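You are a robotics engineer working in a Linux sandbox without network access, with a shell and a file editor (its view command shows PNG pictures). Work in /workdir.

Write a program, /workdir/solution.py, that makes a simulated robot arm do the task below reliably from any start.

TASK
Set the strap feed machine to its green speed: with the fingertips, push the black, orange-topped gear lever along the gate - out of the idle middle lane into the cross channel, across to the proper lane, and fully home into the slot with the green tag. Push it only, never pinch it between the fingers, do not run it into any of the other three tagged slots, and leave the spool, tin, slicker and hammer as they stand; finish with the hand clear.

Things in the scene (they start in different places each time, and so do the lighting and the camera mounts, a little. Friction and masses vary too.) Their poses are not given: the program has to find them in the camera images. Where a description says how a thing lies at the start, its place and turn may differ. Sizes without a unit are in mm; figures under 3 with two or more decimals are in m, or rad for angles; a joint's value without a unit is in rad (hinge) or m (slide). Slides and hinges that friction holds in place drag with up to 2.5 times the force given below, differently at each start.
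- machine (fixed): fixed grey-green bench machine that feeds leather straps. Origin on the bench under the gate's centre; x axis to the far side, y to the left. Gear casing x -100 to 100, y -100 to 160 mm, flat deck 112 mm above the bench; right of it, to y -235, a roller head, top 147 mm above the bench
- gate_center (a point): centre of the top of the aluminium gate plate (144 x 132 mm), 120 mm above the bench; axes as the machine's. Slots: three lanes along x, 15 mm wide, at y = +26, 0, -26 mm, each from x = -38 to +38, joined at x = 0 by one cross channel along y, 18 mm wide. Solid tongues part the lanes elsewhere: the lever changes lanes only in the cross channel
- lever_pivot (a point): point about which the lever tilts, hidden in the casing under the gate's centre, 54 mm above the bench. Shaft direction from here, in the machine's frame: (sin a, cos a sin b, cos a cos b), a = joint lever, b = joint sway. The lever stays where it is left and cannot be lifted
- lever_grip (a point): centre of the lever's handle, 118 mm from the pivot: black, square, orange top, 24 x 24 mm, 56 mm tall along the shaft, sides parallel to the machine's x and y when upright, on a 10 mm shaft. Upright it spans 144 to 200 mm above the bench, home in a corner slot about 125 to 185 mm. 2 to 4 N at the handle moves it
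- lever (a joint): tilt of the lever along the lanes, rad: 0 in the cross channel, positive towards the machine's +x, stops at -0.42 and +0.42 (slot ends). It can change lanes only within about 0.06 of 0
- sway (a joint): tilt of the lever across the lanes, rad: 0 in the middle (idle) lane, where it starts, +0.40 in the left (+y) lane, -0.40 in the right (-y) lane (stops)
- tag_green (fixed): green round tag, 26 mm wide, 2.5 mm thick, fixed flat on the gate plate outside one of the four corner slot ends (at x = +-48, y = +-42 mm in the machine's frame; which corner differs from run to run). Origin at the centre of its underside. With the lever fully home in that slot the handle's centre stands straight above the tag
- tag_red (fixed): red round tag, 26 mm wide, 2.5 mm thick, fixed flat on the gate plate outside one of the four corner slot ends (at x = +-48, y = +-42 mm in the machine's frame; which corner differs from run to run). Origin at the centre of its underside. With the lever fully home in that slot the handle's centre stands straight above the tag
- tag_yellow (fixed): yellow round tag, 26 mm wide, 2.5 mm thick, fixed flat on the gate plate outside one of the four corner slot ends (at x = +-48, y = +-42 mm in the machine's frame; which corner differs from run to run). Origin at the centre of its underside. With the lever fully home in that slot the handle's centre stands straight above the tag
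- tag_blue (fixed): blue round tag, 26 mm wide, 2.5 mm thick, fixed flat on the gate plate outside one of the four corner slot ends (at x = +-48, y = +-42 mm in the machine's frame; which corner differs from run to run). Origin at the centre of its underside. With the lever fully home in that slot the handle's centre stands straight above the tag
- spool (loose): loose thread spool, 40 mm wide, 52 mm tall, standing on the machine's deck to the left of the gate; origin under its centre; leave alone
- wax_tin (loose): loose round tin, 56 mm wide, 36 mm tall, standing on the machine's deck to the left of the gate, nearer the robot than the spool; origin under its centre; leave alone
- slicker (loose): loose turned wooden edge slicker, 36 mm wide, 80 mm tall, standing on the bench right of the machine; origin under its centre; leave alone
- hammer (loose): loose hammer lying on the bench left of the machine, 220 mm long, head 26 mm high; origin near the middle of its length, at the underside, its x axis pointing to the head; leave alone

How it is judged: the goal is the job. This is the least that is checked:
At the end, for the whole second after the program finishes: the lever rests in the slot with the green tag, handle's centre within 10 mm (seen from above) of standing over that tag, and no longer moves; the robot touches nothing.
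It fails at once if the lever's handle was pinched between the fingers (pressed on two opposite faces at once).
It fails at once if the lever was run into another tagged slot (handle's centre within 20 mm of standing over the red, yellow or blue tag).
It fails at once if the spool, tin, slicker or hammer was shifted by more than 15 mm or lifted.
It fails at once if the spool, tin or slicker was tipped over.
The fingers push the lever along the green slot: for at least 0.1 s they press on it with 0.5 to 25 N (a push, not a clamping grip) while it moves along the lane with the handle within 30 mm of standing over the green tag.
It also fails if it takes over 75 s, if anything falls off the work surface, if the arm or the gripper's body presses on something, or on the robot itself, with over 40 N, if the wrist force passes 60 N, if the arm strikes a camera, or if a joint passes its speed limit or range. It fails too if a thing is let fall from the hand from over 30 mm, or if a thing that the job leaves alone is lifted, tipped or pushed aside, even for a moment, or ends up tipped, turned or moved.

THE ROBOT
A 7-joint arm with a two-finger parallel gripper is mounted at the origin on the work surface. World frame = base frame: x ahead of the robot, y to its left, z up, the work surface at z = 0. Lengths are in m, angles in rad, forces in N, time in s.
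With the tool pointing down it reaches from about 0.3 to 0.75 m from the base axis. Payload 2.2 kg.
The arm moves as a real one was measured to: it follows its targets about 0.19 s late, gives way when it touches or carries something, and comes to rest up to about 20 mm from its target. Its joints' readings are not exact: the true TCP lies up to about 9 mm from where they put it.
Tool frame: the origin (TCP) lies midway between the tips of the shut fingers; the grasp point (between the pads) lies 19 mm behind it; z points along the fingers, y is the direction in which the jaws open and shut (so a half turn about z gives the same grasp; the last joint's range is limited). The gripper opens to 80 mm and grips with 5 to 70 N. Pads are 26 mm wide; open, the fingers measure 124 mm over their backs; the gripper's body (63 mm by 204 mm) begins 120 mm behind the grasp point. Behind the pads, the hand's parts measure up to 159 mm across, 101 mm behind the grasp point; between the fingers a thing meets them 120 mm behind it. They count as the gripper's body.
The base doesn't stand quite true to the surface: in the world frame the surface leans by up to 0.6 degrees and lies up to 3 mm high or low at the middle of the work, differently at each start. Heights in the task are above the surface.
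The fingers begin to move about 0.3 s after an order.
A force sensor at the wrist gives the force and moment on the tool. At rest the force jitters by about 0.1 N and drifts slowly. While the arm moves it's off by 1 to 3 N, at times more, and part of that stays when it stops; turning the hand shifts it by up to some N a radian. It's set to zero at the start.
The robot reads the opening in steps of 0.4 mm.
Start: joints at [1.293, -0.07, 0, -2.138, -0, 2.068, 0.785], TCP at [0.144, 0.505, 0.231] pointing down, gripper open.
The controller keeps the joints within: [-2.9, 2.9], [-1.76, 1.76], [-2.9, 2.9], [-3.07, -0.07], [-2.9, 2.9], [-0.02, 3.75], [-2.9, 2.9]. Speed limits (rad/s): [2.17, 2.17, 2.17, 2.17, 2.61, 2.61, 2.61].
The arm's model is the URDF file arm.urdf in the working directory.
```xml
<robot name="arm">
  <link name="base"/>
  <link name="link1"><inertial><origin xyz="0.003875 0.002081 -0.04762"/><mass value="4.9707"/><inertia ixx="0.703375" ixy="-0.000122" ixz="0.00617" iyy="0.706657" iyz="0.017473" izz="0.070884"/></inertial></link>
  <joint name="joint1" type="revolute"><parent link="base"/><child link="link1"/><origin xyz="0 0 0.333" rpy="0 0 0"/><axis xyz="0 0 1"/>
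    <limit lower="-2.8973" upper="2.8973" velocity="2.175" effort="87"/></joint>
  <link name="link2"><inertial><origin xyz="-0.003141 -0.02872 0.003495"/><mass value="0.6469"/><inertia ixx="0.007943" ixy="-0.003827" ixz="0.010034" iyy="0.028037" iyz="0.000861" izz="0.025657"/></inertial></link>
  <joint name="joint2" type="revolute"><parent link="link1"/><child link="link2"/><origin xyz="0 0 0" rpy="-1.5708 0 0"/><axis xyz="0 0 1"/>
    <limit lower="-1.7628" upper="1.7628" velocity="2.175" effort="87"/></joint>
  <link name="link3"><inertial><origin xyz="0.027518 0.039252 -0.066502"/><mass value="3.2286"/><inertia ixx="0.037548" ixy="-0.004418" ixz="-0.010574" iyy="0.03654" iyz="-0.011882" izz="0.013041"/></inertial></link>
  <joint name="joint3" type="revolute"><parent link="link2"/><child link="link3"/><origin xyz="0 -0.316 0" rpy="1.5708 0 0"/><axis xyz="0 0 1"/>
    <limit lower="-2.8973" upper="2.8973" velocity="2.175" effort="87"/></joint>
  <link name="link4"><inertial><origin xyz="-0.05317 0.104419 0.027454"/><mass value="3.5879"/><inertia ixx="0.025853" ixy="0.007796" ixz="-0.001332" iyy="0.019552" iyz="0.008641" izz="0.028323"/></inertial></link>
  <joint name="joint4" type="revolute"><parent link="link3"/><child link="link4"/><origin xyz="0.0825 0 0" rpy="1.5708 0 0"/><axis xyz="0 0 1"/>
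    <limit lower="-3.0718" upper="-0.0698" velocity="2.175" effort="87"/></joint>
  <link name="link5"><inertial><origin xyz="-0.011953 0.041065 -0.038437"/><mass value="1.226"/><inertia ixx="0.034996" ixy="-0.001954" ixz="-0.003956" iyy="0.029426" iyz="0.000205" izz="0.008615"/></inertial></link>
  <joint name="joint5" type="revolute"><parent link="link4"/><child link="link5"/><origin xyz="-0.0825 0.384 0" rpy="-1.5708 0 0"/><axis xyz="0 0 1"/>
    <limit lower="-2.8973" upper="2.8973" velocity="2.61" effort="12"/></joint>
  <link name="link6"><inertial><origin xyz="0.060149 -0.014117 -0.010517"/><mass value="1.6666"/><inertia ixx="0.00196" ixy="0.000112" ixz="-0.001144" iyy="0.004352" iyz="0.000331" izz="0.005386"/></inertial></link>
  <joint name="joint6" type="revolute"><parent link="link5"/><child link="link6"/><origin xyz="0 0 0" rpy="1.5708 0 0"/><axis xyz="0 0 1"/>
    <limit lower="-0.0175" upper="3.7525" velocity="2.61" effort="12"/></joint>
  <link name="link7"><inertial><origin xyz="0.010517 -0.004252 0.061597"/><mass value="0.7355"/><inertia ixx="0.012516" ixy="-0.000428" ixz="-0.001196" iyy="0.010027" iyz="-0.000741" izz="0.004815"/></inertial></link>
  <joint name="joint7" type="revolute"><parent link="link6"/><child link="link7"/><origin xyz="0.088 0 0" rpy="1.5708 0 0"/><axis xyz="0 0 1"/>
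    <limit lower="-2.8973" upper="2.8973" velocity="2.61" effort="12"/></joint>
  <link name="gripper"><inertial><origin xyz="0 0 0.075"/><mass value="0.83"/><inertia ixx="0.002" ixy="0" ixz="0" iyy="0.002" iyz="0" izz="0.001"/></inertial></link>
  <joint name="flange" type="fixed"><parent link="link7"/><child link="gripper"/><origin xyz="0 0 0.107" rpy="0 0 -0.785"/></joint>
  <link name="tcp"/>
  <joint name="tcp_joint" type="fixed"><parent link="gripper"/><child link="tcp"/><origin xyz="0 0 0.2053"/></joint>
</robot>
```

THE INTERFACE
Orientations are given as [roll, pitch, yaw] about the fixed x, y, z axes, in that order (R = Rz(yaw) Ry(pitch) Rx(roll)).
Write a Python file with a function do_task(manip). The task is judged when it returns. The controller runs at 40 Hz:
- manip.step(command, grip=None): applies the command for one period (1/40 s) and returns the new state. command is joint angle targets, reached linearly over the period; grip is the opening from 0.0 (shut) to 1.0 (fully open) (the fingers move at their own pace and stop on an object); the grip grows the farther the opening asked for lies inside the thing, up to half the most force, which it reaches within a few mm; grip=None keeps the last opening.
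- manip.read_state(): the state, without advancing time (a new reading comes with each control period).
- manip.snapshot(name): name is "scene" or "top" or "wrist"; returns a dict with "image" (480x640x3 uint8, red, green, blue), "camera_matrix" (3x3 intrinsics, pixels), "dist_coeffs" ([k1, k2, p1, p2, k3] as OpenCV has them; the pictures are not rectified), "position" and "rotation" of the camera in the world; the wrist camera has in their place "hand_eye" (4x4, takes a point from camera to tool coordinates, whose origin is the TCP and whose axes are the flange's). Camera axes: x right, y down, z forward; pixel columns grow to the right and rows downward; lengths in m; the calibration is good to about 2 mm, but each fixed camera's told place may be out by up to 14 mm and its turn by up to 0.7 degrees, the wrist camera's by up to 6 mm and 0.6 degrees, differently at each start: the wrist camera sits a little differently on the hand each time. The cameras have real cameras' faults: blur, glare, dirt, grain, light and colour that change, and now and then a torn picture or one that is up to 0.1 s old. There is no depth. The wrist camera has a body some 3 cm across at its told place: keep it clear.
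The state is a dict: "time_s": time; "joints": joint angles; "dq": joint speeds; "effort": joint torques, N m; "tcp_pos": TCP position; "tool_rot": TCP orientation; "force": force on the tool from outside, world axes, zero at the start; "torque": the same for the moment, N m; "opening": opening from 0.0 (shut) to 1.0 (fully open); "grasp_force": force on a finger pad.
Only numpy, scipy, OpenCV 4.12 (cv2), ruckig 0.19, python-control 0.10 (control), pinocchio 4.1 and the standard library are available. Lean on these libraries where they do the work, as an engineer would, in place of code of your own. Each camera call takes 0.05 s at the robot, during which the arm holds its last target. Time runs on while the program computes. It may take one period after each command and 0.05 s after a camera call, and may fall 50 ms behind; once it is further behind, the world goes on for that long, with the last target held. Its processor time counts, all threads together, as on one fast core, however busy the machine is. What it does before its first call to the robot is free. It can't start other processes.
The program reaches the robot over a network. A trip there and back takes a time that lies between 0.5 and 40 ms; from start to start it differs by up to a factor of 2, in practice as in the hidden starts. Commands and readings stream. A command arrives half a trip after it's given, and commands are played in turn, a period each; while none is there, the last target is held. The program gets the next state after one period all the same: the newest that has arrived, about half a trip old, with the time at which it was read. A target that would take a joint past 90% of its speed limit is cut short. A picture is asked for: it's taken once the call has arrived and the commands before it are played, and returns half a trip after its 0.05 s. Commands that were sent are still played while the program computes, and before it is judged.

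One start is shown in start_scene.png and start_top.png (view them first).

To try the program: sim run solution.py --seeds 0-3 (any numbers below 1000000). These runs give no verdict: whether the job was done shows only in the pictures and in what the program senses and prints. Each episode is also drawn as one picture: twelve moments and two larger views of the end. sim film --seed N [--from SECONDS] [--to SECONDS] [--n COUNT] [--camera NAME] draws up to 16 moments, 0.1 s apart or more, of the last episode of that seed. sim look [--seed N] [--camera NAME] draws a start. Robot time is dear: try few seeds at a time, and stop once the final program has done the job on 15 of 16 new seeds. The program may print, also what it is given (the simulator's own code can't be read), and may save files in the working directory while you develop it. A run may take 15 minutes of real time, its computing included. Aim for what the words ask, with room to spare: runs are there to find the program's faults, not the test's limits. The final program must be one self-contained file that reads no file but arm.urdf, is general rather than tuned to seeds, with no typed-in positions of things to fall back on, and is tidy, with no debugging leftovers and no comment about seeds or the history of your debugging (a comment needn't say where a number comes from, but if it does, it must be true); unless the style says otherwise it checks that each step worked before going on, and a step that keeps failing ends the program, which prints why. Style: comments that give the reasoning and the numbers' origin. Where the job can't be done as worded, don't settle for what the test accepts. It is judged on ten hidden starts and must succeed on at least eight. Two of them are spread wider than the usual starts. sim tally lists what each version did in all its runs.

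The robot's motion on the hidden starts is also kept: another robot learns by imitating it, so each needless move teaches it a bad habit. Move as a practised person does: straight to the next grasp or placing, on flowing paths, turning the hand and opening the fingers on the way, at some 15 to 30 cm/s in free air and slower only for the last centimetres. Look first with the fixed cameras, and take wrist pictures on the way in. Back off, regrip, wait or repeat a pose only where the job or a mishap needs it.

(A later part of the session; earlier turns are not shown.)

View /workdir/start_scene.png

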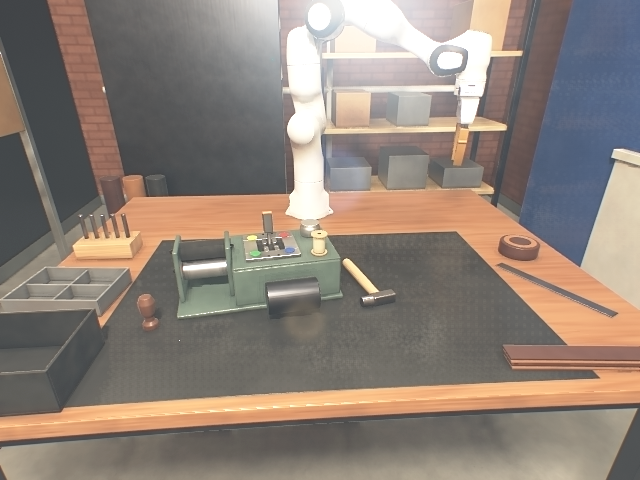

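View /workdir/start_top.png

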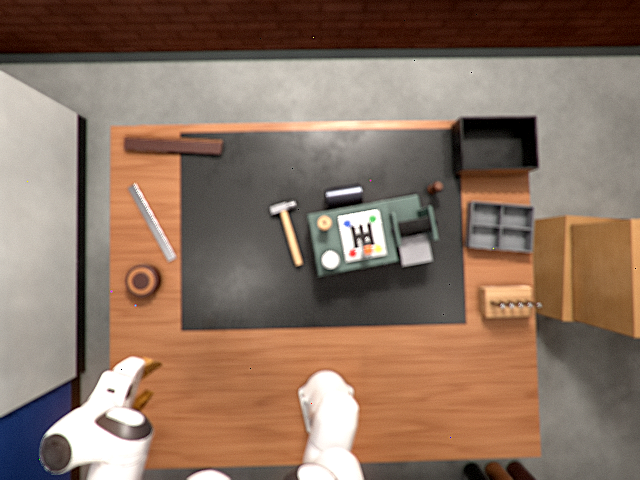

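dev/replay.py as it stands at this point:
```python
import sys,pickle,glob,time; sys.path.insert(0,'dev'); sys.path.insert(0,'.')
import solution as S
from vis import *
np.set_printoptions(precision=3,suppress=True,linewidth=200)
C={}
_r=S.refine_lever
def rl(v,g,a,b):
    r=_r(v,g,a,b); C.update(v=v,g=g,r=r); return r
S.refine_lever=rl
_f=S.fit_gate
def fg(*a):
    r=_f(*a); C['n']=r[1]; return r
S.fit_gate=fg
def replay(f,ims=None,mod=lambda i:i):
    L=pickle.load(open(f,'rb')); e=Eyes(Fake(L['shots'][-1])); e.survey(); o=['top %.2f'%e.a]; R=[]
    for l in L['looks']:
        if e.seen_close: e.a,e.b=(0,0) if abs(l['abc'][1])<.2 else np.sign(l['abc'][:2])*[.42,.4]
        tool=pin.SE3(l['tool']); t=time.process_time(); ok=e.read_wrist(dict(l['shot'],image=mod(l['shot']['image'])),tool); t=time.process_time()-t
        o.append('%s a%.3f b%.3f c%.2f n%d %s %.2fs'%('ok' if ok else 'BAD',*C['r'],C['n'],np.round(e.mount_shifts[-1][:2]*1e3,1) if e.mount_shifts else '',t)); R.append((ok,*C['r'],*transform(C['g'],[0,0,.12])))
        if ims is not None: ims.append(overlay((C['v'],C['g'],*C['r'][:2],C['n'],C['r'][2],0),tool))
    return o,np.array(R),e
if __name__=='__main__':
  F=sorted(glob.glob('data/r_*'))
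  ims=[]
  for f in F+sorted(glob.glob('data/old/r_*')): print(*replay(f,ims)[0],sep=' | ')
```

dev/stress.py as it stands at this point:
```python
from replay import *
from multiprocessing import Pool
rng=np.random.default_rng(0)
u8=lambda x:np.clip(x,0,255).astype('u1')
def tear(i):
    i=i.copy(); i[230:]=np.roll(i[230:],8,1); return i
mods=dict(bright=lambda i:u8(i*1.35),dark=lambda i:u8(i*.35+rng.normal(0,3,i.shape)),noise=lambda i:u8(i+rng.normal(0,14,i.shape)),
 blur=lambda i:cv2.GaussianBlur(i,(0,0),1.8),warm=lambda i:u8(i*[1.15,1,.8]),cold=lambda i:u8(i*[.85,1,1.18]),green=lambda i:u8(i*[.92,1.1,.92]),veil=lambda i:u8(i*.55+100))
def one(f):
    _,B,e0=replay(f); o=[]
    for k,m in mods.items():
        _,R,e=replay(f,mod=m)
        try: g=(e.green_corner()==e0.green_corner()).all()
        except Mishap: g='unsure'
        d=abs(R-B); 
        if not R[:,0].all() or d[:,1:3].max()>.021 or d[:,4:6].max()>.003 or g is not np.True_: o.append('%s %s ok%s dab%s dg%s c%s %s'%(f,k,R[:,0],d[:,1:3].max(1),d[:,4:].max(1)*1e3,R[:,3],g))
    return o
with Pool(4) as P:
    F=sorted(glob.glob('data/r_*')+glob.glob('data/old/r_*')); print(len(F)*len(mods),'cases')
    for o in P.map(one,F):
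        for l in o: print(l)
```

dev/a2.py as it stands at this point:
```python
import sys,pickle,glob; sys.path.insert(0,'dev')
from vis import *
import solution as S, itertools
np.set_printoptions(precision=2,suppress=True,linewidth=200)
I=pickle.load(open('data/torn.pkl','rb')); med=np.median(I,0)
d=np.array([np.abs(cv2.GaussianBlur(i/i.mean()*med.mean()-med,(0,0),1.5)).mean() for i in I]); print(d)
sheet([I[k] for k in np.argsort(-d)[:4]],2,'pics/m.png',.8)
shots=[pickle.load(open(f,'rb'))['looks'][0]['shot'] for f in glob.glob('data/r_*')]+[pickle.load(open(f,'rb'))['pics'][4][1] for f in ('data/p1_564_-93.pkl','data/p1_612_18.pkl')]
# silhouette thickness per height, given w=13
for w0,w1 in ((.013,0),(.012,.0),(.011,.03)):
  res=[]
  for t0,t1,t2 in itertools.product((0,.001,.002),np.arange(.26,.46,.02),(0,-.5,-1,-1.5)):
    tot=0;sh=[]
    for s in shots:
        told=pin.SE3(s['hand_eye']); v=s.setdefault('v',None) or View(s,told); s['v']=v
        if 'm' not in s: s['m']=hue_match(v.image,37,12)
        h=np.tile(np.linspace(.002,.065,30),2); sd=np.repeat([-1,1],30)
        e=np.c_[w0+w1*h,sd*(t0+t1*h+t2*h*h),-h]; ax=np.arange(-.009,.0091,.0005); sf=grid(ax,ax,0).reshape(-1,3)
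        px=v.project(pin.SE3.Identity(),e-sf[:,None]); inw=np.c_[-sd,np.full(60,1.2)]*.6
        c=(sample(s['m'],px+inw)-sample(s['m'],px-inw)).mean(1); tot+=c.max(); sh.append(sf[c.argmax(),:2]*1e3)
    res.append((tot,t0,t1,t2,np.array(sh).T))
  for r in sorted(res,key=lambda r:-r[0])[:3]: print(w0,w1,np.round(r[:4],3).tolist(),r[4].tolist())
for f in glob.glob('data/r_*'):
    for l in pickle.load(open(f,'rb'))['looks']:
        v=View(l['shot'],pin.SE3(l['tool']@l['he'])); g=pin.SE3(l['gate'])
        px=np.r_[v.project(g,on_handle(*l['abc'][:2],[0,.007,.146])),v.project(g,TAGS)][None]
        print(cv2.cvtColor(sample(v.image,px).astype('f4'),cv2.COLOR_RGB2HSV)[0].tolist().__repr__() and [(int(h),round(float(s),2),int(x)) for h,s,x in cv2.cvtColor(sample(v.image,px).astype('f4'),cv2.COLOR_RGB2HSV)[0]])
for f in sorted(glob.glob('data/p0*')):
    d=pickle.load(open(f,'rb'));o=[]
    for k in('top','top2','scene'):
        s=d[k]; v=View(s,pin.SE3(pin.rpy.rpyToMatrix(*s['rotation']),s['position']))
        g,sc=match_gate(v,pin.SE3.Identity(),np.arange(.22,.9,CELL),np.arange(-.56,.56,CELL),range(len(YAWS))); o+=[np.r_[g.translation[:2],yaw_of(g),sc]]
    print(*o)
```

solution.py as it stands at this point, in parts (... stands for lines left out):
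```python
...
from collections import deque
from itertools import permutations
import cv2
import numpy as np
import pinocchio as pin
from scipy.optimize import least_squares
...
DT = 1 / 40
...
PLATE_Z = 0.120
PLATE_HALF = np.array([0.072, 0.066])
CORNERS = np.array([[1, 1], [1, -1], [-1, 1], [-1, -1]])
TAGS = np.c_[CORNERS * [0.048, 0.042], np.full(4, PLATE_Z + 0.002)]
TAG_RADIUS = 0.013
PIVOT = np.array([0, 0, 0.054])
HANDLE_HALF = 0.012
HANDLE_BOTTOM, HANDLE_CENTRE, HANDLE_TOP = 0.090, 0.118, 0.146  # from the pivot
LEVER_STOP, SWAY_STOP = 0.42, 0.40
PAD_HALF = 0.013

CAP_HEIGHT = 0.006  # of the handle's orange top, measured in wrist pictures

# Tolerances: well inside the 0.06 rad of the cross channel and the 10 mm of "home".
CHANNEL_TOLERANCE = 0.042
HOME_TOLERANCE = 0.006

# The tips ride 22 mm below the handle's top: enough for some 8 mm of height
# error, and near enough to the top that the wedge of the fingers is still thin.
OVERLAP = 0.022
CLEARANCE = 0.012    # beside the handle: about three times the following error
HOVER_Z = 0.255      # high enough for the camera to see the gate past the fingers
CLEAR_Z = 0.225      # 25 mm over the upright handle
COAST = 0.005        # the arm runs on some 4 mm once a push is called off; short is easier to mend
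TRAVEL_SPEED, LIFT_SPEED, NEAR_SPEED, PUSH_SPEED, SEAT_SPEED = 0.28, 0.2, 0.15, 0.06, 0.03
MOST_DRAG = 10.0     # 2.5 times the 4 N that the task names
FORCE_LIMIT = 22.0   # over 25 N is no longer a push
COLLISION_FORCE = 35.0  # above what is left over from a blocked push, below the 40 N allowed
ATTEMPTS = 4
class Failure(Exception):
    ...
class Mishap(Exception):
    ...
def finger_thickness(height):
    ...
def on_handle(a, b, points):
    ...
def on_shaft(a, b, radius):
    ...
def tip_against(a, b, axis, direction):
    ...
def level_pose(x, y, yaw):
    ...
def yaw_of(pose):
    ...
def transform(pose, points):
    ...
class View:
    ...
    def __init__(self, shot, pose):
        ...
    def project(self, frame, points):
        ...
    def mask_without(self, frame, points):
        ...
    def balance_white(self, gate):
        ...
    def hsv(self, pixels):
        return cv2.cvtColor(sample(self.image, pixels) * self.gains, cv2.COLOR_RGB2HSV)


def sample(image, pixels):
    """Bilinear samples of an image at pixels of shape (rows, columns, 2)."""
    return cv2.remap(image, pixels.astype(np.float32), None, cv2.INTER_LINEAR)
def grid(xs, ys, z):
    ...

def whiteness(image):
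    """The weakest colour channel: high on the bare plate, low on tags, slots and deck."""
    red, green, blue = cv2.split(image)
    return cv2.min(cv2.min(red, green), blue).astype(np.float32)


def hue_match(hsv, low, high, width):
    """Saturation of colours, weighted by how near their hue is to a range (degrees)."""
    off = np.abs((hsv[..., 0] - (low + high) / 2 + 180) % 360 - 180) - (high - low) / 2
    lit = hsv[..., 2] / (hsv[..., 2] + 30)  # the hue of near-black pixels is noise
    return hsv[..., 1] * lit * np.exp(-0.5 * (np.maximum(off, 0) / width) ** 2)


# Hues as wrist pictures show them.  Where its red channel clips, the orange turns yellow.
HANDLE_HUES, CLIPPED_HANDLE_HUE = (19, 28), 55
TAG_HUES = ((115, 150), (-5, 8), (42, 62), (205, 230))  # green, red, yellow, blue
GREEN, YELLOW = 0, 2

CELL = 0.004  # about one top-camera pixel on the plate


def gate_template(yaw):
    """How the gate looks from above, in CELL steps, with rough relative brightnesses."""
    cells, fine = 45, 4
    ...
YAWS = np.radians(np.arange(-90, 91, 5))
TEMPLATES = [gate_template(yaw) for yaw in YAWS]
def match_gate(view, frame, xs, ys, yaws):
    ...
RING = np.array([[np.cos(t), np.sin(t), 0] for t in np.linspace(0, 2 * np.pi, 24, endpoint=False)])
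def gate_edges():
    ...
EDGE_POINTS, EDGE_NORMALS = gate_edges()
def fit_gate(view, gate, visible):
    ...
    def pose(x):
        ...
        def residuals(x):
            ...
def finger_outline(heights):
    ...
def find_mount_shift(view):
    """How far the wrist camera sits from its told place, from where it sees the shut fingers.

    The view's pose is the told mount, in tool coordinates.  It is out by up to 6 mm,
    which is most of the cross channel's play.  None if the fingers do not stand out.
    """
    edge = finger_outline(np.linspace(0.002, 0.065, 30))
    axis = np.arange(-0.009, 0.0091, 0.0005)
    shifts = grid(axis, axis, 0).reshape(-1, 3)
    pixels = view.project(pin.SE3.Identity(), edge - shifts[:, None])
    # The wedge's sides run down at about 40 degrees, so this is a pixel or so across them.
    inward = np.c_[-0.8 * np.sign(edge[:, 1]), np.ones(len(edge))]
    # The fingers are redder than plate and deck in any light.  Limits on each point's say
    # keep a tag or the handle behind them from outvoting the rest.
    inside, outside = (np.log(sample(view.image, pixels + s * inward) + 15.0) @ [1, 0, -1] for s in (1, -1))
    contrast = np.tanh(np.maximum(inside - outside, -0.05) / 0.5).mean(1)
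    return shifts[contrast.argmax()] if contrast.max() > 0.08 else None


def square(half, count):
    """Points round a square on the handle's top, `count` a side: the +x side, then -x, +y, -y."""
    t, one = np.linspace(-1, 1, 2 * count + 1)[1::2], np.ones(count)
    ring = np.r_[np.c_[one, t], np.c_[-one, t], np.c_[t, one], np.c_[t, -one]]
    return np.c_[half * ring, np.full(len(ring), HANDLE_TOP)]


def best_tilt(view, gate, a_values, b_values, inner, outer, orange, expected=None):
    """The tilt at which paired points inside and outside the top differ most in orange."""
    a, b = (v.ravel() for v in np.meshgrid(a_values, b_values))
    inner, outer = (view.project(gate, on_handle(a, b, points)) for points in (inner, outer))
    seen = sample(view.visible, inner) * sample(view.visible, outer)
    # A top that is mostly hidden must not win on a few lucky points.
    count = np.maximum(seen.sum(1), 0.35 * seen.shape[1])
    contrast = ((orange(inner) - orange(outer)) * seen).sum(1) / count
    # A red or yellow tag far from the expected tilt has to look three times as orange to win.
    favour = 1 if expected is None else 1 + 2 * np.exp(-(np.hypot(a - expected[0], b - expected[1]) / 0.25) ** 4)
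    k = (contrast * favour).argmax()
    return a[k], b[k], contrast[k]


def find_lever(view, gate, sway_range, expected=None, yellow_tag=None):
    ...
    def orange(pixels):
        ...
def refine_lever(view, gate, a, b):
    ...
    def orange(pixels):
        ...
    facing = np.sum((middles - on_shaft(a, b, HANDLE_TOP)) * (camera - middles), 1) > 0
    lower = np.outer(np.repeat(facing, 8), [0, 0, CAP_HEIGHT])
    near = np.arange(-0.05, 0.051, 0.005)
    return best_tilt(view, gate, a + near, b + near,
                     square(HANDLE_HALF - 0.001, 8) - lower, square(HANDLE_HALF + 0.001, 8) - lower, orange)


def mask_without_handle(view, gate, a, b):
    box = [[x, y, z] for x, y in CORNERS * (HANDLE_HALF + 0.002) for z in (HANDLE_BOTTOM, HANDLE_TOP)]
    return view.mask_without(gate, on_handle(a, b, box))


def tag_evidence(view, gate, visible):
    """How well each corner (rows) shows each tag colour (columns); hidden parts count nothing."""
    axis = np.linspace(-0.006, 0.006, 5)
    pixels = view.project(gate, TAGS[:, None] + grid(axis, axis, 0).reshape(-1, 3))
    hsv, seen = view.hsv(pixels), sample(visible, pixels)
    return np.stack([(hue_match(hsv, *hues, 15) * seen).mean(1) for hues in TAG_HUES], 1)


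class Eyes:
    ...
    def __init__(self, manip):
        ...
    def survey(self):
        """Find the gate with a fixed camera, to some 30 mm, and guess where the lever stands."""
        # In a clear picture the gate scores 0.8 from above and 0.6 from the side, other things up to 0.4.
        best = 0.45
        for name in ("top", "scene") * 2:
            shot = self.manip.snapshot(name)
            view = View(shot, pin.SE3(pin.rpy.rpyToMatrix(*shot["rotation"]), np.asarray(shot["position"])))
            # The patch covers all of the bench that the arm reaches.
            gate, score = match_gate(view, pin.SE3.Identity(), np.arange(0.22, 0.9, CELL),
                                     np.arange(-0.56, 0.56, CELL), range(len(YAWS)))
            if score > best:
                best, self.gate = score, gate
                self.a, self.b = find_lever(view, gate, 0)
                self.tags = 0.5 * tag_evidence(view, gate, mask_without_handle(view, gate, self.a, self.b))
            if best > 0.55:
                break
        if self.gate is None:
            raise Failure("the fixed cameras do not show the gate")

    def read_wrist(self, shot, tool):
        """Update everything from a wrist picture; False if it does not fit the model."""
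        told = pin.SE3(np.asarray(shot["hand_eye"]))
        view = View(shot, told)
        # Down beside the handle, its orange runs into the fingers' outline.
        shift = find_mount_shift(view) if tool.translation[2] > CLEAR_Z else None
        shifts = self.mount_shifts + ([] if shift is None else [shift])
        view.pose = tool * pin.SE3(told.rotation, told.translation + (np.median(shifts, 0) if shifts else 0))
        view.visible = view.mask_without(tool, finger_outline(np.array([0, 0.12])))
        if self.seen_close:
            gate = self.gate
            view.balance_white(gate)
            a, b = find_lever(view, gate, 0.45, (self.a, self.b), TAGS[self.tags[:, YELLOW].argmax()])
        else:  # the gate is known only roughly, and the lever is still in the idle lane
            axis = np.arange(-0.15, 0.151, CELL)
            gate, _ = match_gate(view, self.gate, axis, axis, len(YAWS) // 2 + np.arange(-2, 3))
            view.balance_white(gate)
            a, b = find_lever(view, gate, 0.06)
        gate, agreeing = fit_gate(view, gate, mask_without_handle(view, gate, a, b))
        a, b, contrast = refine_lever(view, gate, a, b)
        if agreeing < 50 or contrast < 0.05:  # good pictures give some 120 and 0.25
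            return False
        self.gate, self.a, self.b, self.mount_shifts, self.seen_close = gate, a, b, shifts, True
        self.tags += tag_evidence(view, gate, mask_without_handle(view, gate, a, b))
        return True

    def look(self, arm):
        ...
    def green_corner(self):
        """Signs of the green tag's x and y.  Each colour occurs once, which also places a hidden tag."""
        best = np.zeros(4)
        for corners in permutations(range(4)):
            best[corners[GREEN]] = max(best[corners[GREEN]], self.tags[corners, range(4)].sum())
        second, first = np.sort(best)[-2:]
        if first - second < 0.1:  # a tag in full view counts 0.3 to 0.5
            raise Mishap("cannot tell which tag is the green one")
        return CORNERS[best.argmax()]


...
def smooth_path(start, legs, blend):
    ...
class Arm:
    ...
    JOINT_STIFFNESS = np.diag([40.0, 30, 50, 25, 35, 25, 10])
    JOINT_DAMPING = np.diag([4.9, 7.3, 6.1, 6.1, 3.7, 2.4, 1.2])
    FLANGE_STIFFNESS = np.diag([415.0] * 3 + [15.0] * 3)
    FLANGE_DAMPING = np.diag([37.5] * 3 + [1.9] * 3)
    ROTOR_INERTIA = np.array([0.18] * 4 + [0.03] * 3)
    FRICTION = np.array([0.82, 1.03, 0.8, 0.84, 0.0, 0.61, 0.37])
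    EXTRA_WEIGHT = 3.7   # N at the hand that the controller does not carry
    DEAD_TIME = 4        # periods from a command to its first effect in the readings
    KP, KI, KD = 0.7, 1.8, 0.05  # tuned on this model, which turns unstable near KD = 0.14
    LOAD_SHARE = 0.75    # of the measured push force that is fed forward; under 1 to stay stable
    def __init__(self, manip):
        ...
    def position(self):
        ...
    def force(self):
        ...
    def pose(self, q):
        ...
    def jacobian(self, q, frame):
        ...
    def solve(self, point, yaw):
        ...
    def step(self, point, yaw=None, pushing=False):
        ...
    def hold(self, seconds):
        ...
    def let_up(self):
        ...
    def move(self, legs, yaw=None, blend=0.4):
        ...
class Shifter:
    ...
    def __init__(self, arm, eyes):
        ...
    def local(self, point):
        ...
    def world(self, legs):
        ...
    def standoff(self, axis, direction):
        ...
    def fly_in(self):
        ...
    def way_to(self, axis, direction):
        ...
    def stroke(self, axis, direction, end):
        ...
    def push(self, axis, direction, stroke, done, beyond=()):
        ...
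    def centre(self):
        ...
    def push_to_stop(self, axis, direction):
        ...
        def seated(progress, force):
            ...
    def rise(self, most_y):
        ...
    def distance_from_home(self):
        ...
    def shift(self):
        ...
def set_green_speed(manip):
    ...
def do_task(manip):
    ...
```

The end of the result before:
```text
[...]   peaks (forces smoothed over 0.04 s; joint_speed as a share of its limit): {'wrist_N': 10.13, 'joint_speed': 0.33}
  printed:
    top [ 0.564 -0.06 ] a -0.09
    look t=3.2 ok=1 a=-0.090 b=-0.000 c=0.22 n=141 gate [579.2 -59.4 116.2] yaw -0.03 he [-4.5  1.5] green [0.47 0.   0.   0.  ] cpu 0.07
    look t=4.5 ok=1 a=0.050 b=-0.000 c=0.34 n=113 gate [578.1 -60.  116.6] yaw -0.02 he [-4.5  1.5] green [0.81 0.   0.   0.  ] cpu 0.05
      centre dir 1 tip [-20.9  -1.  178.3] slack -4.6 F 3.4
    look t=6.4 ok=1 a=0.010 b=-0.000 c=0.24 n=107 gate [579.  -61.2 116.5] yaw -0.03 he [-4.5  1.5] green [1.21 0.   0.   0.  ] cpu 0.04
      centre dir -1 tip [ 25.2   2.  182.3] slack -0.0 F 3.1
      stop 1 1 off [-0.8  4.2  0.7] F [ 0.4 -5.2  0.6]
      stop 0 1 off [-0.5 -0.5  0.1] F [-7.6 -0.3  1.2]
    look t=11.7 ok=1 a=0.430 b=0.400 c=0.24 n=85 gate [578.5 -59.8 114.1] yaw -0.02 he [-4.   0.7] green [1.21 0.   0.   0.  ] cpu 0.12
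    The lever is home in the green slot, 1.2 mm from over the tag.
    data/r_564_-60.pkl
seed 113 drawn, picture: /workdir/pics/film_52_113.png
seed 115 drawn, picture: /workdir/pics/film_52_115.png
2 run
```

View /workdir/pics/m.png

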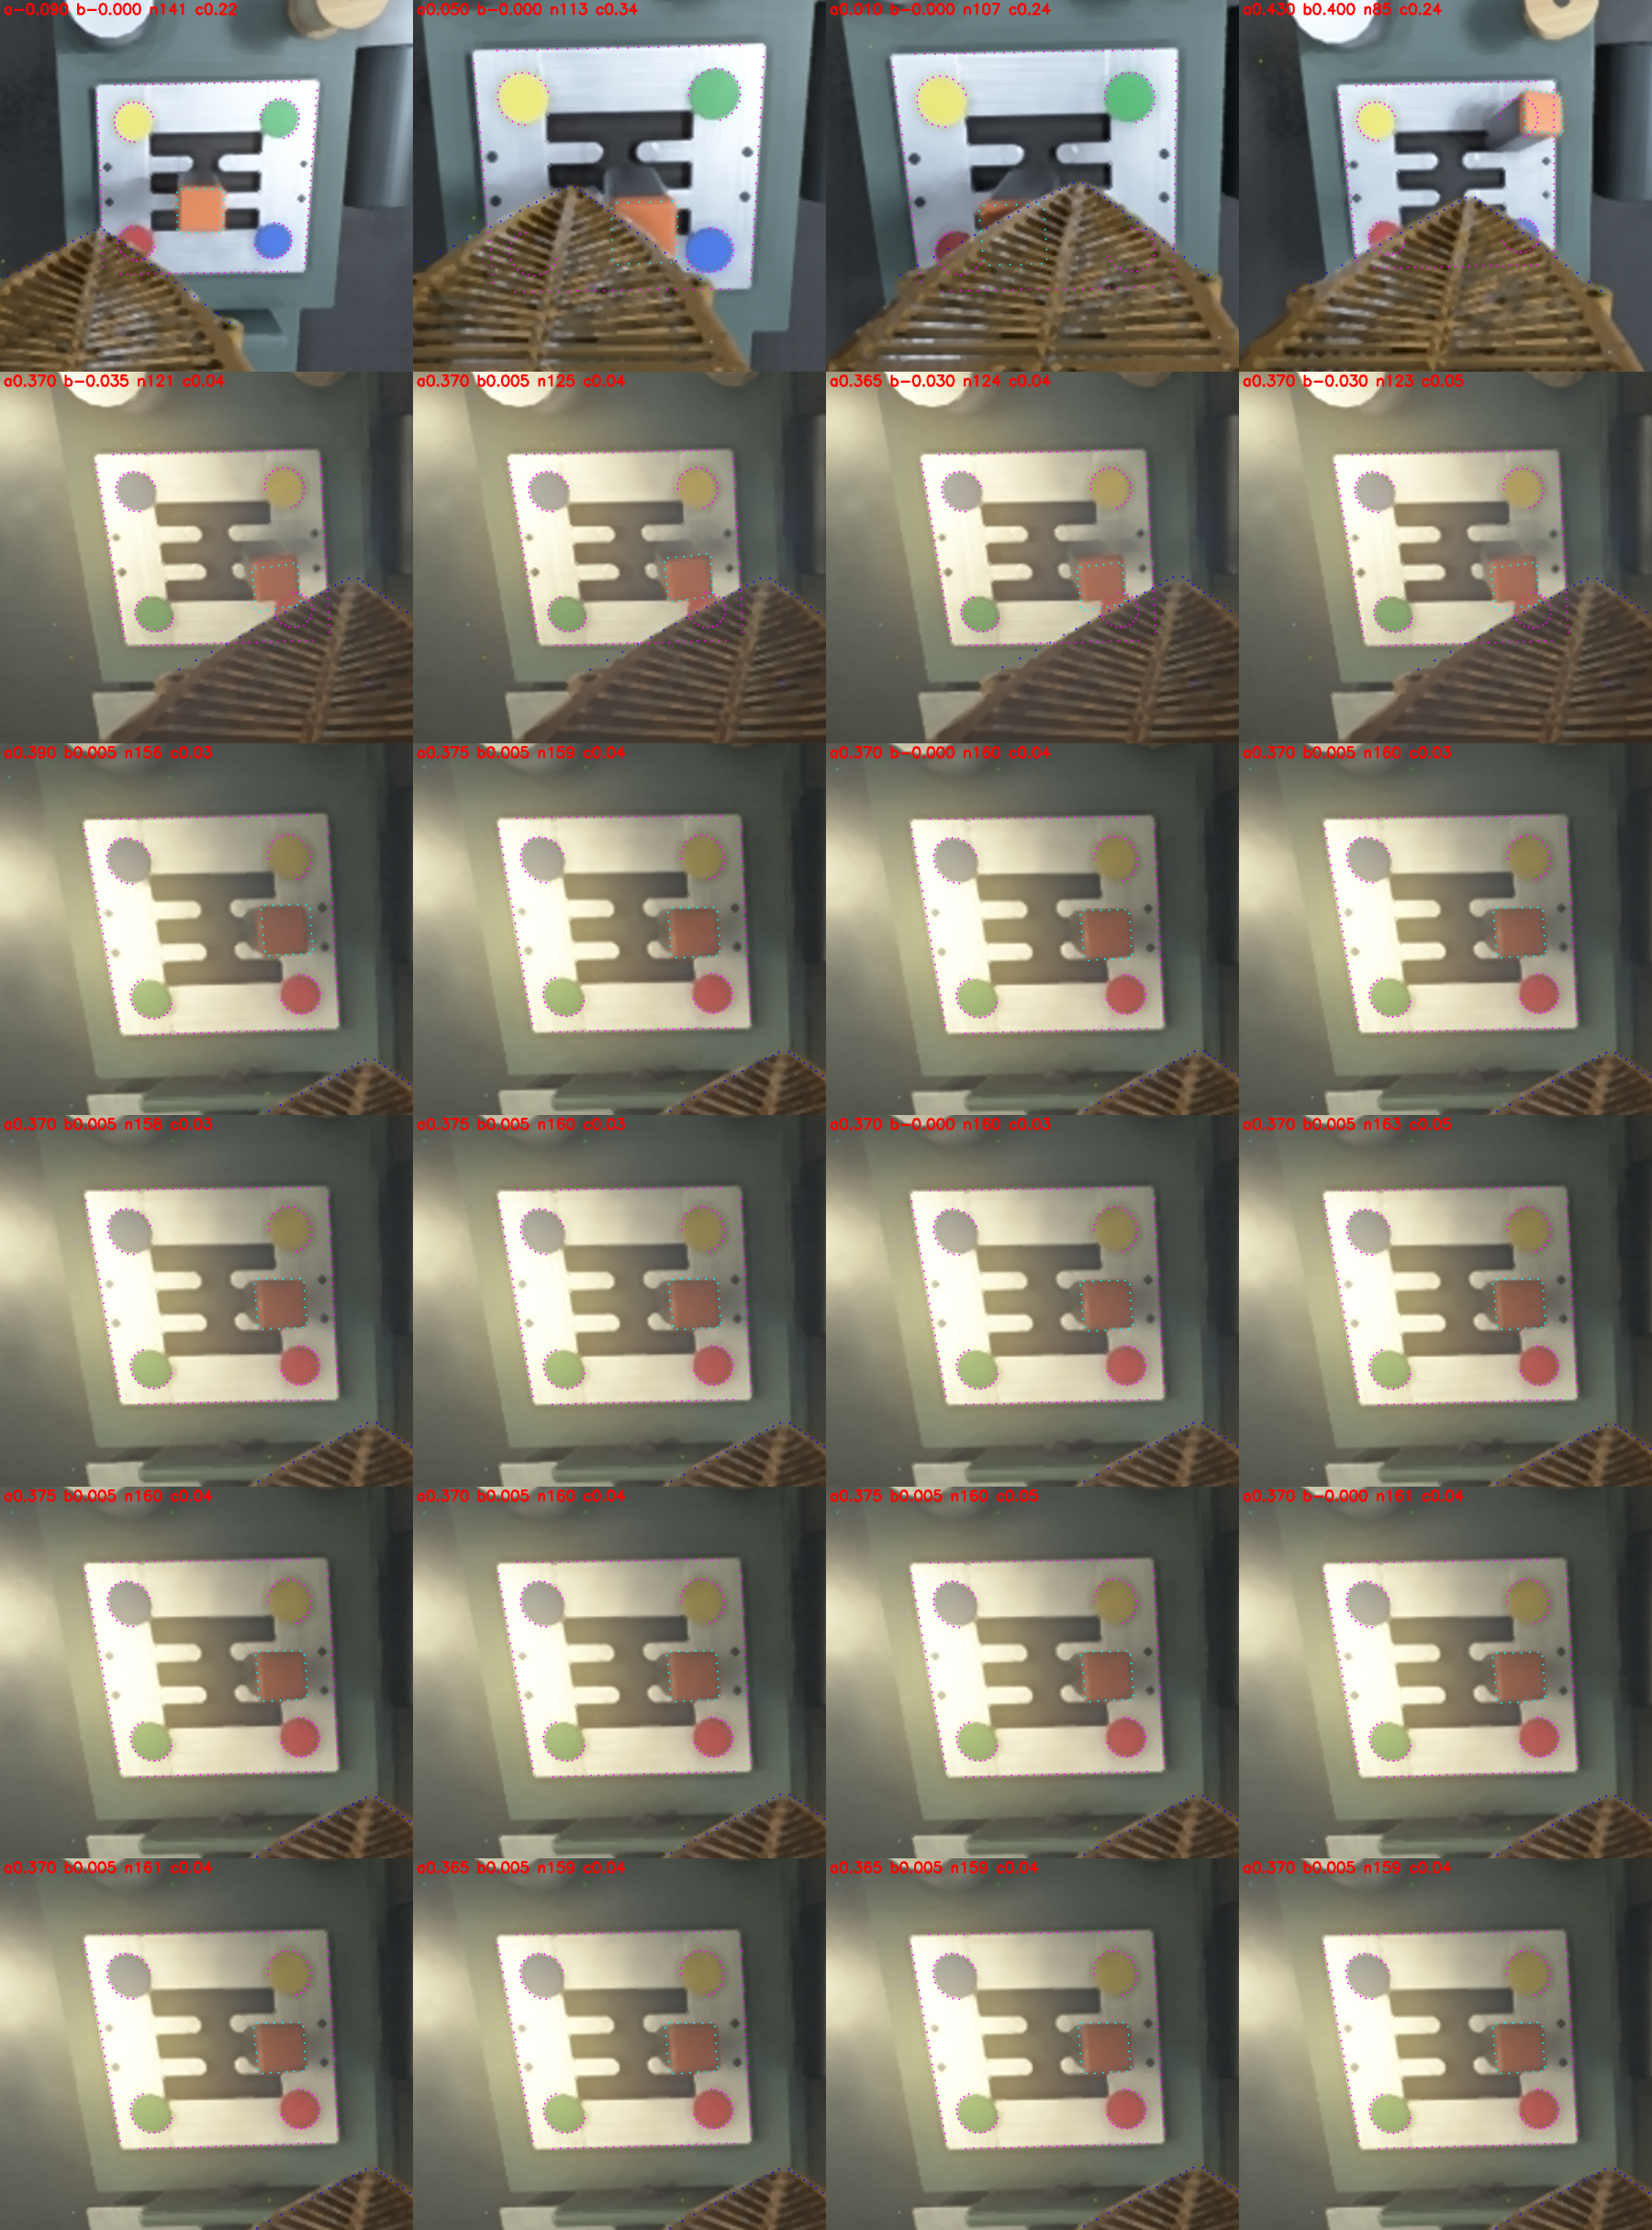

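```bash
cd /workdir; cp solution.py dev/v13.py; python3 - <<'E'
s=open('solution.py').read()
def rep(a,b,n=1):
    global s
    assert s.count(a)==n,(s.count(a),a); s=s.replace(a,b)
def between(a,b,new):
    global s
    i=s.index(a); j=s.index(b,i); s=s[:i]+new+s[j:]
rep("""# Tolerances: well inside the 0.06 rad of the cross channel and the 10 mm of "home".
CHANNEL_TOLERANCE = 0.042
HOME_TOLERANCE = 0.006
""","""# The channel allows 0.06 rad, and beyond that the tongues' round tips still guide the shaft in.
CHANNEL_TOLERANCE = 0.055
HOME_TOLERANCE = 0.006  # of the 10 mm allowed; the rest is for the camera's error
""")
rep("""        return cv2.cvtColor(sample(self.image, pixels) * self.gains, cv2.COLOR_RGB2HSV)
""",'''        return cv2.cvtColor(sample(self.image, pixels) * self.gains, cv2.COLOR_RGB2HSV)

    def chroma(self, pixels):
        """Log ratios red/green and green/blue: their differences outlast shadows and coloured light."""
        return -np.diff(np.log(sample(self.image, pixels).astype(np.float32) + 15))
''')
rep("(np.log(sample(view.image, pixels + s * inward) + 15.0) @ [1, 0, -1] for s in (1, -1))","(view.chroma(pixels + s * inward).sum(-1) for s in (1, -1))")
between("# Hues as wrist","CELL =",'''# Hues as wrist pictures show them.
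HANDLE_HUES = (19, 28)
TAG_HUES = ((115, 150), (-5, 8), (42, 62), (205, 230))  # green first, then red, yellow and blue

''')
rep("corners[GREEN]","corners[0]",2)
between("def best_tilt","def mask_without_handle",'''def best_tilt(view, gate, a_values, b_values, inner, outer, likeness, expected=None):
    """(a, b, contrast) where points inside the top look most like it, against their partners outside."""
    a, b = (v.ravel() for v in np.meshgrid(a_values, b_values))
    inner, outer = (view.project(gate, on_handle(a, b, points)) for points in (inner, outer))
    seen = sample(view.visible, inner) * sample(view.visible, outer)
    # A top that is mostly hidden must not win on a few lucky points.
    count = np.maximum(seen.sum(1), 0.35 * seen.shape[1])
    contrast = ((likeness(inner) - likeness(outer)) * seen).sum(1) / count
    # Anything far from the expected tilt needs three times the contrast to win.
    favour = 1 if expected is None else 1 + 2 * np.exp(-(np.hypot(a - expected[0], b - expected[1]) / 0.25) ** 4)
    k = (contrast * favour).argmax()
    return a[k], b[k], contrast[k]


def find_lever(view, gate, sway_range, expected=None):
    """Rough tilt of the lever, searched over the whole length of the lanes: (a, b, contrast).

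    Glare can turn the orange anything from red to yellow, so any warm square counts.
    Only on the tags, two of which are warm too, must the hue be right as well.
    """
    off_tags = np.min([view.mask_without(gate, tag + (TAG_RADIUS + 0.002) * RING) for tag in TAGS], 0)

    def warmth(pixels):
        warm = np.clip(view.chroma(pixels) @ np.float32([1, 0.5]), 0, 0.7)
        return warm * np.maximum(sample(off_tags, pixels), hue_nearness(view.hsv(pixels), *HANDLE_HUES, 6))

    inner = np.r_[square(0.005, 3), square(0.009, 3)]
    return best_tilt(view, gate, np.arange(-0.45, 0.46, 0.03), np.arange(-sway_range, sway_range + 0.01, 0.03),
                     inner, np.tile(square(0.016, 3), (2, 1)), warmth, expected)


def refine_lever(view, gate, a, b):
    """Fit the cap's outline near a rough tilt, by the colour it has in this picture: (a, b, contrast)."""
    pixels = view.project(gate, on_handle([a], [b], np.r_[square(0.004, 3), square(0.008, 6)]))
    colours = view.chroma(pixels)[sample(view.visible, pixels) > 0.5]
    if not len(colours):
        return a, b, 0.0
    colour = np.median(colours, 0)

    def likeness(pixels):
        return -np.minimum(np.linalg.norm(view.chroma(pixels) - colour, axis=-1), 0.5)

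    # Where a side of the cap faces the camera, the outline is its lower edge.
    middles = on_handle(a, b, square(HANDLE_HALF, 1))
    camera = transform(gate.inverse(), view.pose.translation)
    facing = np.sum((middles - on_shaft(a, b, HANDLE_TOP)) * (camera - middles), 1) > 0
    lower = np.outer(np.repeat(facing, 8), [0, 0, CAP_HEIGHT])
    for step, band in ((0.015, 0.003), (0.004, 0.0012)):
        near = step * np.arange(-5, 6)
        a, b, contrast = best_tilt(view, gate, a + near, b + near, square(HANDLE_HALF - band, 8) - lower,
                                   square(HANDLE_HALF + band, 8) - lower, likeness)
    return a, b, contrast


''')
between("def hue_match","# Hues as wrist",'''def hue_nearness(hsv, low, high, width):
    """1 within a range of hues (degrees), falling off over `width` outside it."""
    off = np.abs((hsv[..., 0] - (low + high) / 2 + 180) % 360 - 180) - (high - low) / 2
    return np.exp(-0.5 * (np.maximum(off, 0) / width) ** 2)


''')
rep("""    return np.stack([(hue_match(hsv, *hues, 15) * seen).mean(1) for hues in TAG_HUES], 1)""","""    weight = seen * hsv[..., 1] * hsv[..., 2] / (hsv[..., 2] + 30)  # the hue of grey or black is noise
    return np.stack([(hue_nearness(hsv, *hues, 15) * weight).mean(1) for hues in TAG_HUES], 1)""")
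rep("self.a, self.b = find_lever(view, gate, 0)","self.a, self.b, _ = find_lever(view, gate, 0)")
rep("a, b = find_lever(view, gate, 0.45, (self.a, self.b), TAGS[self.tags[:, YELLOW].argmax()])","a, b, warmth = find_lever(view, gate, 0.45, (self.a, self.b))")
rep("a, b = find_lever(view, gate, 0.06)","a, b, warmth = find_lever(view, gate, 0.06)")
rep("if agreeing < 50 or contrast < 0.05:  # good pictures give some 120 and 0.25","if agreeing < 50 or warmth < 0.08 or contrast < 0.04:  # good pictures give some 120, 0.5 and 0.25")
open('solution.py','w').write(s)
s=open('dev/replay.py').read()
s=s.replace("def replay(","_fl=S.find_lever\ndef fl(*a):\n    r=_fl(*a); C['w']=r[2]; return r\nS.find_lever=fl\ndef replay(").replace("c%.2f n%d %s %.2fs'","c%.2f w%.2f n%d'").replace("C['n'],np.round(e.mount_shifts[-1][:2]*1e3,1) if e.mount_shifts else '',t))","C['w'],C['n']))").replace("in L['looks']:","in L['looks'][:6]:")
s=s.replace("    return o,","    b=np.zeros(4)\n    for c in permutations(range(4)): b[c[0]]=max(b[c[0]],e.tags[c,range(4)].sum())\n    o.append('margin %.2f'%np.diff(np.sort(b))[-1])\n    return o,")
open('dev/replay.py','w').write(s)
s=open('dev/stress.py').read()
s=s.replace("veil=lambda","wveil=lambda i:u8(i*.6+[95,85,45]),bveil=lambda i:u8(i*.6+[55,75,100]),veil=lambda").replace(">.021",">.025")
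open('dev/stress.py','w').write(s)
E
python3 dev/replay.py; OMP_NUM_THREADS=1 python3 dev/stress.py
python3 - <<'E'
import sys,glob,pickle; sys.path.insert(0,'dev')
from replay import *
o=[]
for f in sorted(glob.glob('data/p0*')):
    e=Eyes(Fake(pickle.load(open(f,'rb'))['top'])); e.survey(); o.append(round(e.a,2))
print(o)
for f in ('data/p1_564_-93.pkl','data/p1_612_18.pkl'):
    d=pickle.load(open(f,'rb')); e=Eyes(Fake(d['top'])); e.survey()
    for k in (1,3): s,shot,s2=d['pics'][k]; print('hidden' if k==3 else 'seen',e.read_wrist(shot,toolpose(s2)),C['r'],C['w'])
E
```

```text
top -0.09 | ok a-0.094 b0.007 c0.26 w0.55 n141 | ok a0.041 b-0.004 c0.31 w0.56 n113 | ok a0.004 b0.003 c0.27 w0.35 n107 | ok a0.428 b0.398 c0.24 w0.40 n85 | margin 1.93
top 0.45 | ok a0.372 b-0.004 c0.15 w0.31 n121 | ok a0.368 b-0.003 c0.16 w0.34 n125 | ok a0.368 b-0.007 c0.16 w0.35 n124 | ok a0.368 b-0.007 c0.16 w0.35 n123 | ok a0.375 b-0.000 c0.17 w0.31 n156 | ok a0.375 b-0.000 c0.18 w0.34 n159 | margin 1.52
top 0.33 | ok a0.349 b0.000 c0.19 w0.34 n133 | ok a0.338 b-0.000 c0.23 w0.37 n119 | ok a-0.044 b-0.000 c0.25 w0.40 n113 | ok a-0.438 b0.393 c0.11 w0.17 n103 | margin 1.49
top -0.03 | ok a-0.093 b0.011 c0.27 w0.51 n138 | ok a0.011 b-0.000 c0.33 w0.59 n125 | ok a-0.432 b0.401 c0.20 w0.43 n100 | margin 1.13
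top 0.18 | ok a0.251 b0.004 c0.26 w0.43 n112 | ok a0.071 b-0.000 c0.33 w0.40 n105 | ok a0.412 b0.398 c0.24 w0.38 n83 | margin 1.20
top 0.12 | ok a0.161 b0.012 c0.26 w0.56 n135 | ok a0.011 b-0.000 c0.33 w0.64 n114 | ok a-0.420 b0.401 c0.25 w0.58 n90 | margin 1.82
top 0.27 | ok a0.277 b0.001 c0.23 w0.55 n126 | ok a0.281 b-0.053 c0.25 w0.47 n159 | ok a-0.018 b-0.049 c0.26 w0.49 n123 | ok a0.420 b-0.398 c0.22 w0.56 n138 | margin 2.27
top 0.27 | ok a0.285 b-0.004 c0.22 w0.43 n139 | ok a-0.015 b-0.004 c0.22 w0.34 n104 | ok a-0.435 b0.394 c0.21 w0.51 n99 | margin 1.48
top -0.21 | ok a-0.300 b0.004 c0.24 w0.55 n121 | ok a0.105 b-0.004 c0.26 w0.44 n98 | ok a0.016 b-0.001 c0.19 w0.26 n94 | ok a-0.428 b-0.398 c0.21 w0.51 n135 | margin 1.46
top 0.30 | ok a0.308 b-0.004 c0.24 w0.53 n122 | ok a-0.038 b-0.008 c0.31 w0.45 n91 | ok a-0.435 b0.393 c0.23 w0.58 n101 | margin 1.09
top -0.03 | ok a-0.034 b0.000 c0.23 w0.52 n119 | ok a-0.000 b-0.000 c0.32 w0.53 n119 | ok a0.420 b0.397 c0.23 w0.42 n72 | margin 1.34
top -0.03 | ok a-0.026 b0.007 c0.23 w0.47 n134 | ok a0.412 b-0.398 c0.20 w0.61 n135 | margin 1.10
top 0.27 | ok a0.311 b0.000 c0.19 w0.32 n131 | ok a-0.018 b-0.004 c0.20 w0.27 n108 | ok a0.416 b-0.405 c0.16 w0.38 n138 | margin 1.18
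top -0.24 | ok a-0.289 b0.004 c0.29 w0.65 n132 | ok a-0.142 b-0.000 c0.33 w0.56 n109 | ok a-0.424 b-0.390 c0.23 w0.51 n133 | margin 1.94
140 cases
data/old/r_524_-36.pkl bright ok[1. 1. 1. 0.] dab[0.001 0.425 0.004 0.032] dg[0.791 1.378 1.076 3.053] c[0.161 0.067 0.215 0.067] True
data/old/r_524_-36.pkl warm ok[1. 1. 1. 1.] dab[0.    0.262 0.004 0.028] dg[0.359 0.947 0.405 0.567] c[0.163 0.094 0.198 0.108] True
data/old/r_524_-36.pkl cold ok[1. 1. 1. 0.] dab[0.004 0.001 0.    0.004] dg[0.21  0.123 0.04  0.634] c[0.177 0.228 0.243 0.103] True
data/old/r_524_-36.pkl green ok[1. 1. 1. 1.] dab[0.    0.425 0.079 0.004] dg[0.011 0.551 0.172 0.131] c[0.187 0.11  0.208 0.121] True
data/old/r_524_-36.pkl wveil ok[1. 1. 1. 1.] dab[0.004 0.262 0.004 0.012] dg[0.489 0.491 0.502 0.22 ] c[0.118 0.057 0.14  0.065] True
data/old/r_524_-36.pkl bveil ok[1. 1. 1. 0.] dab[0.    0.004 0.003 0.004] dg[0.916 0.909 0.913 1.027] c[0.114 0.148 0.123 0.078] True
data/old/r_560_-92.pkl bright ok[1. 1. 1.] dab[0.012 0.    0.033] dg[0.229 0.134 0.272] c[0.168 0.326 0.146] True
data/old/r_560_100.pkl bveil ok[0. 0. 0.] dab[0.004 0.003 0.783] dg[0.752 1.899 0.946] c[0.161 0.167 0.018] True
data/old/r_592_248.pkl bveil ok[1. 0. 1.] dab[0.001 0.007 0.004] dg[0.627 0.573 0.716] c[0.123 0.115 0.13 ] True
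data/old/r_608_20.pkl bveil ok[1. 0. 0. 1.] dab[0.011 0.    0.003 0.007] dg[1.516 0.335 0.198 1.022] c[0.148 0.159 0.117 0.124] True
data/old/r_608_52.pkl bveil ok[1. 0. 1.] dab[0.011 0.442 0.008] dg[14.822 14.807  8.63 ] c[0.15  0.    0.152] True
data/old/r_620_168.pkl bveil ok[1. 0. 0.] dab[0.007 0.004 0.008] dg[2.035 2.26  2.885] c[0.15  0.18  0.132] True
data/old/r_636_52.pkl cold ok[1. 0. 1.] dab[0.004 0.004 0.004] dg[0.314 0.044 0.187] c[0.186 0.192 0.158] True
data/old/r_636_52.pkl bveil ok[0. 0. 0.] dab[0.004 0.161 0.863] dg[0.397 1.369 0.84 ] c[0.105 0.076 0.015] True
data/old/r_648_28.pkl bveil ok[1. 0. 1.] dab[0.008 0.005 0.011] dg[1.839 1.796 1.608] c[0.181 0.221 0.149] True
data/r_564_-60.pkl bright ok[1. 1. 1. 1.] dab[0.004 0.012 0.    0.03 ] dg[1.305 0.543 0.612 2.193] c[0.203 0.3   0.275 0.128] True
data/r_564_-60.pkl bveil ok[1. 0. 0. 1.] dab[0.008 0.011 0.004 0.005] dg[8.338 8.23  8.033 3.781] c[0.171 0.115 0.125 0.151] True
data/r_604_-80.pkl dark ok[1. 1. 1. 1. 1. 1.] dab[0.005 0.004 0.    0.007 0.004 0.004] dg[0.98  0.487 0.074 3.933 0.256 0.239] c[0.128 0.108 0.115 0.115 0.118 0.131] True
data/r_604_-80.pkl noise ok[1. 1. 1. 1. 1. 1.] dab[0.008 0.007 0.004 0.003 0.004 0.004] dg[4.575 2.584 5.062 6.055 4.596 2.61 ] c[0.121 0.129 0.124 0.162 0.133 0.157] True
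data/r_604_-80.pkl warm ok[1. 1. 1. 1. 0. 1.] dab[0.001 0.004 0.    0.004 0.326 0.318] dg[0.548 0.461 0.486 0.519 0.497 0.558] c[0.157 0.16  0.162 0.159 0.033 0.061] True
data/r_604_-80.pkl wveil ok[1. 1. 1. 0. 0. 0.] dab[0.001 0.004 0.    0.342 0.319 0.322] dg[0.491 0.627 0.065 0.196 0.676 0.278] c[0.082 0.082 0.085 0.035 0.047 0.04 ] True
data/r_604_-80.pkl bveil ok[0. 0. 0. 0. 0. 0.] dab[0.004 0.004 0.008 0.007 0.162 0.004] dg[5.354 5.269 2.296 5.317 0.982 0.959] c[0.076 0.076 0.095 0.076 0.025 0.08 ] True
data/r_604_-80.pkl veil ok[1. 1. 1. 1. 1. 1.] dab[0.    0.004 0.004 0.    0.    0.004] dg[5.59  5.528 5.491 5.552 0.489 0.434] c[0.061 0.063 0.064 0.064 0.063 0.068] True
[np.float64(-0.03), np.float64(0.12), np.float64(0.33), np.float64(0.27), np.float64(-0.03), np.float64(0.27), np.float64(-0.24), np.float64(0.18), np.float64(0.27), np.float64(0.3), np.float64(-0.21), np.float64(-0.03)]
seen True (np.float64(-0.09400000000000036), np.float64(0.004), np.float32(0.27415264)) 0.48590785
hidden False (np.float64(0.11699999999999952), np.float64(0.3049999999999994), np.float32(0.019877154)) 0.018014021
seen True (np.float64(-0.30400000000000016), np.float64(0.0), np.float32(0.22199507)) 0.58397
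hidden False (np.float64(-0.2890000000000002), np.float64(0.28099999999999936), np.float32(0.0792645)) 0.03111491
```

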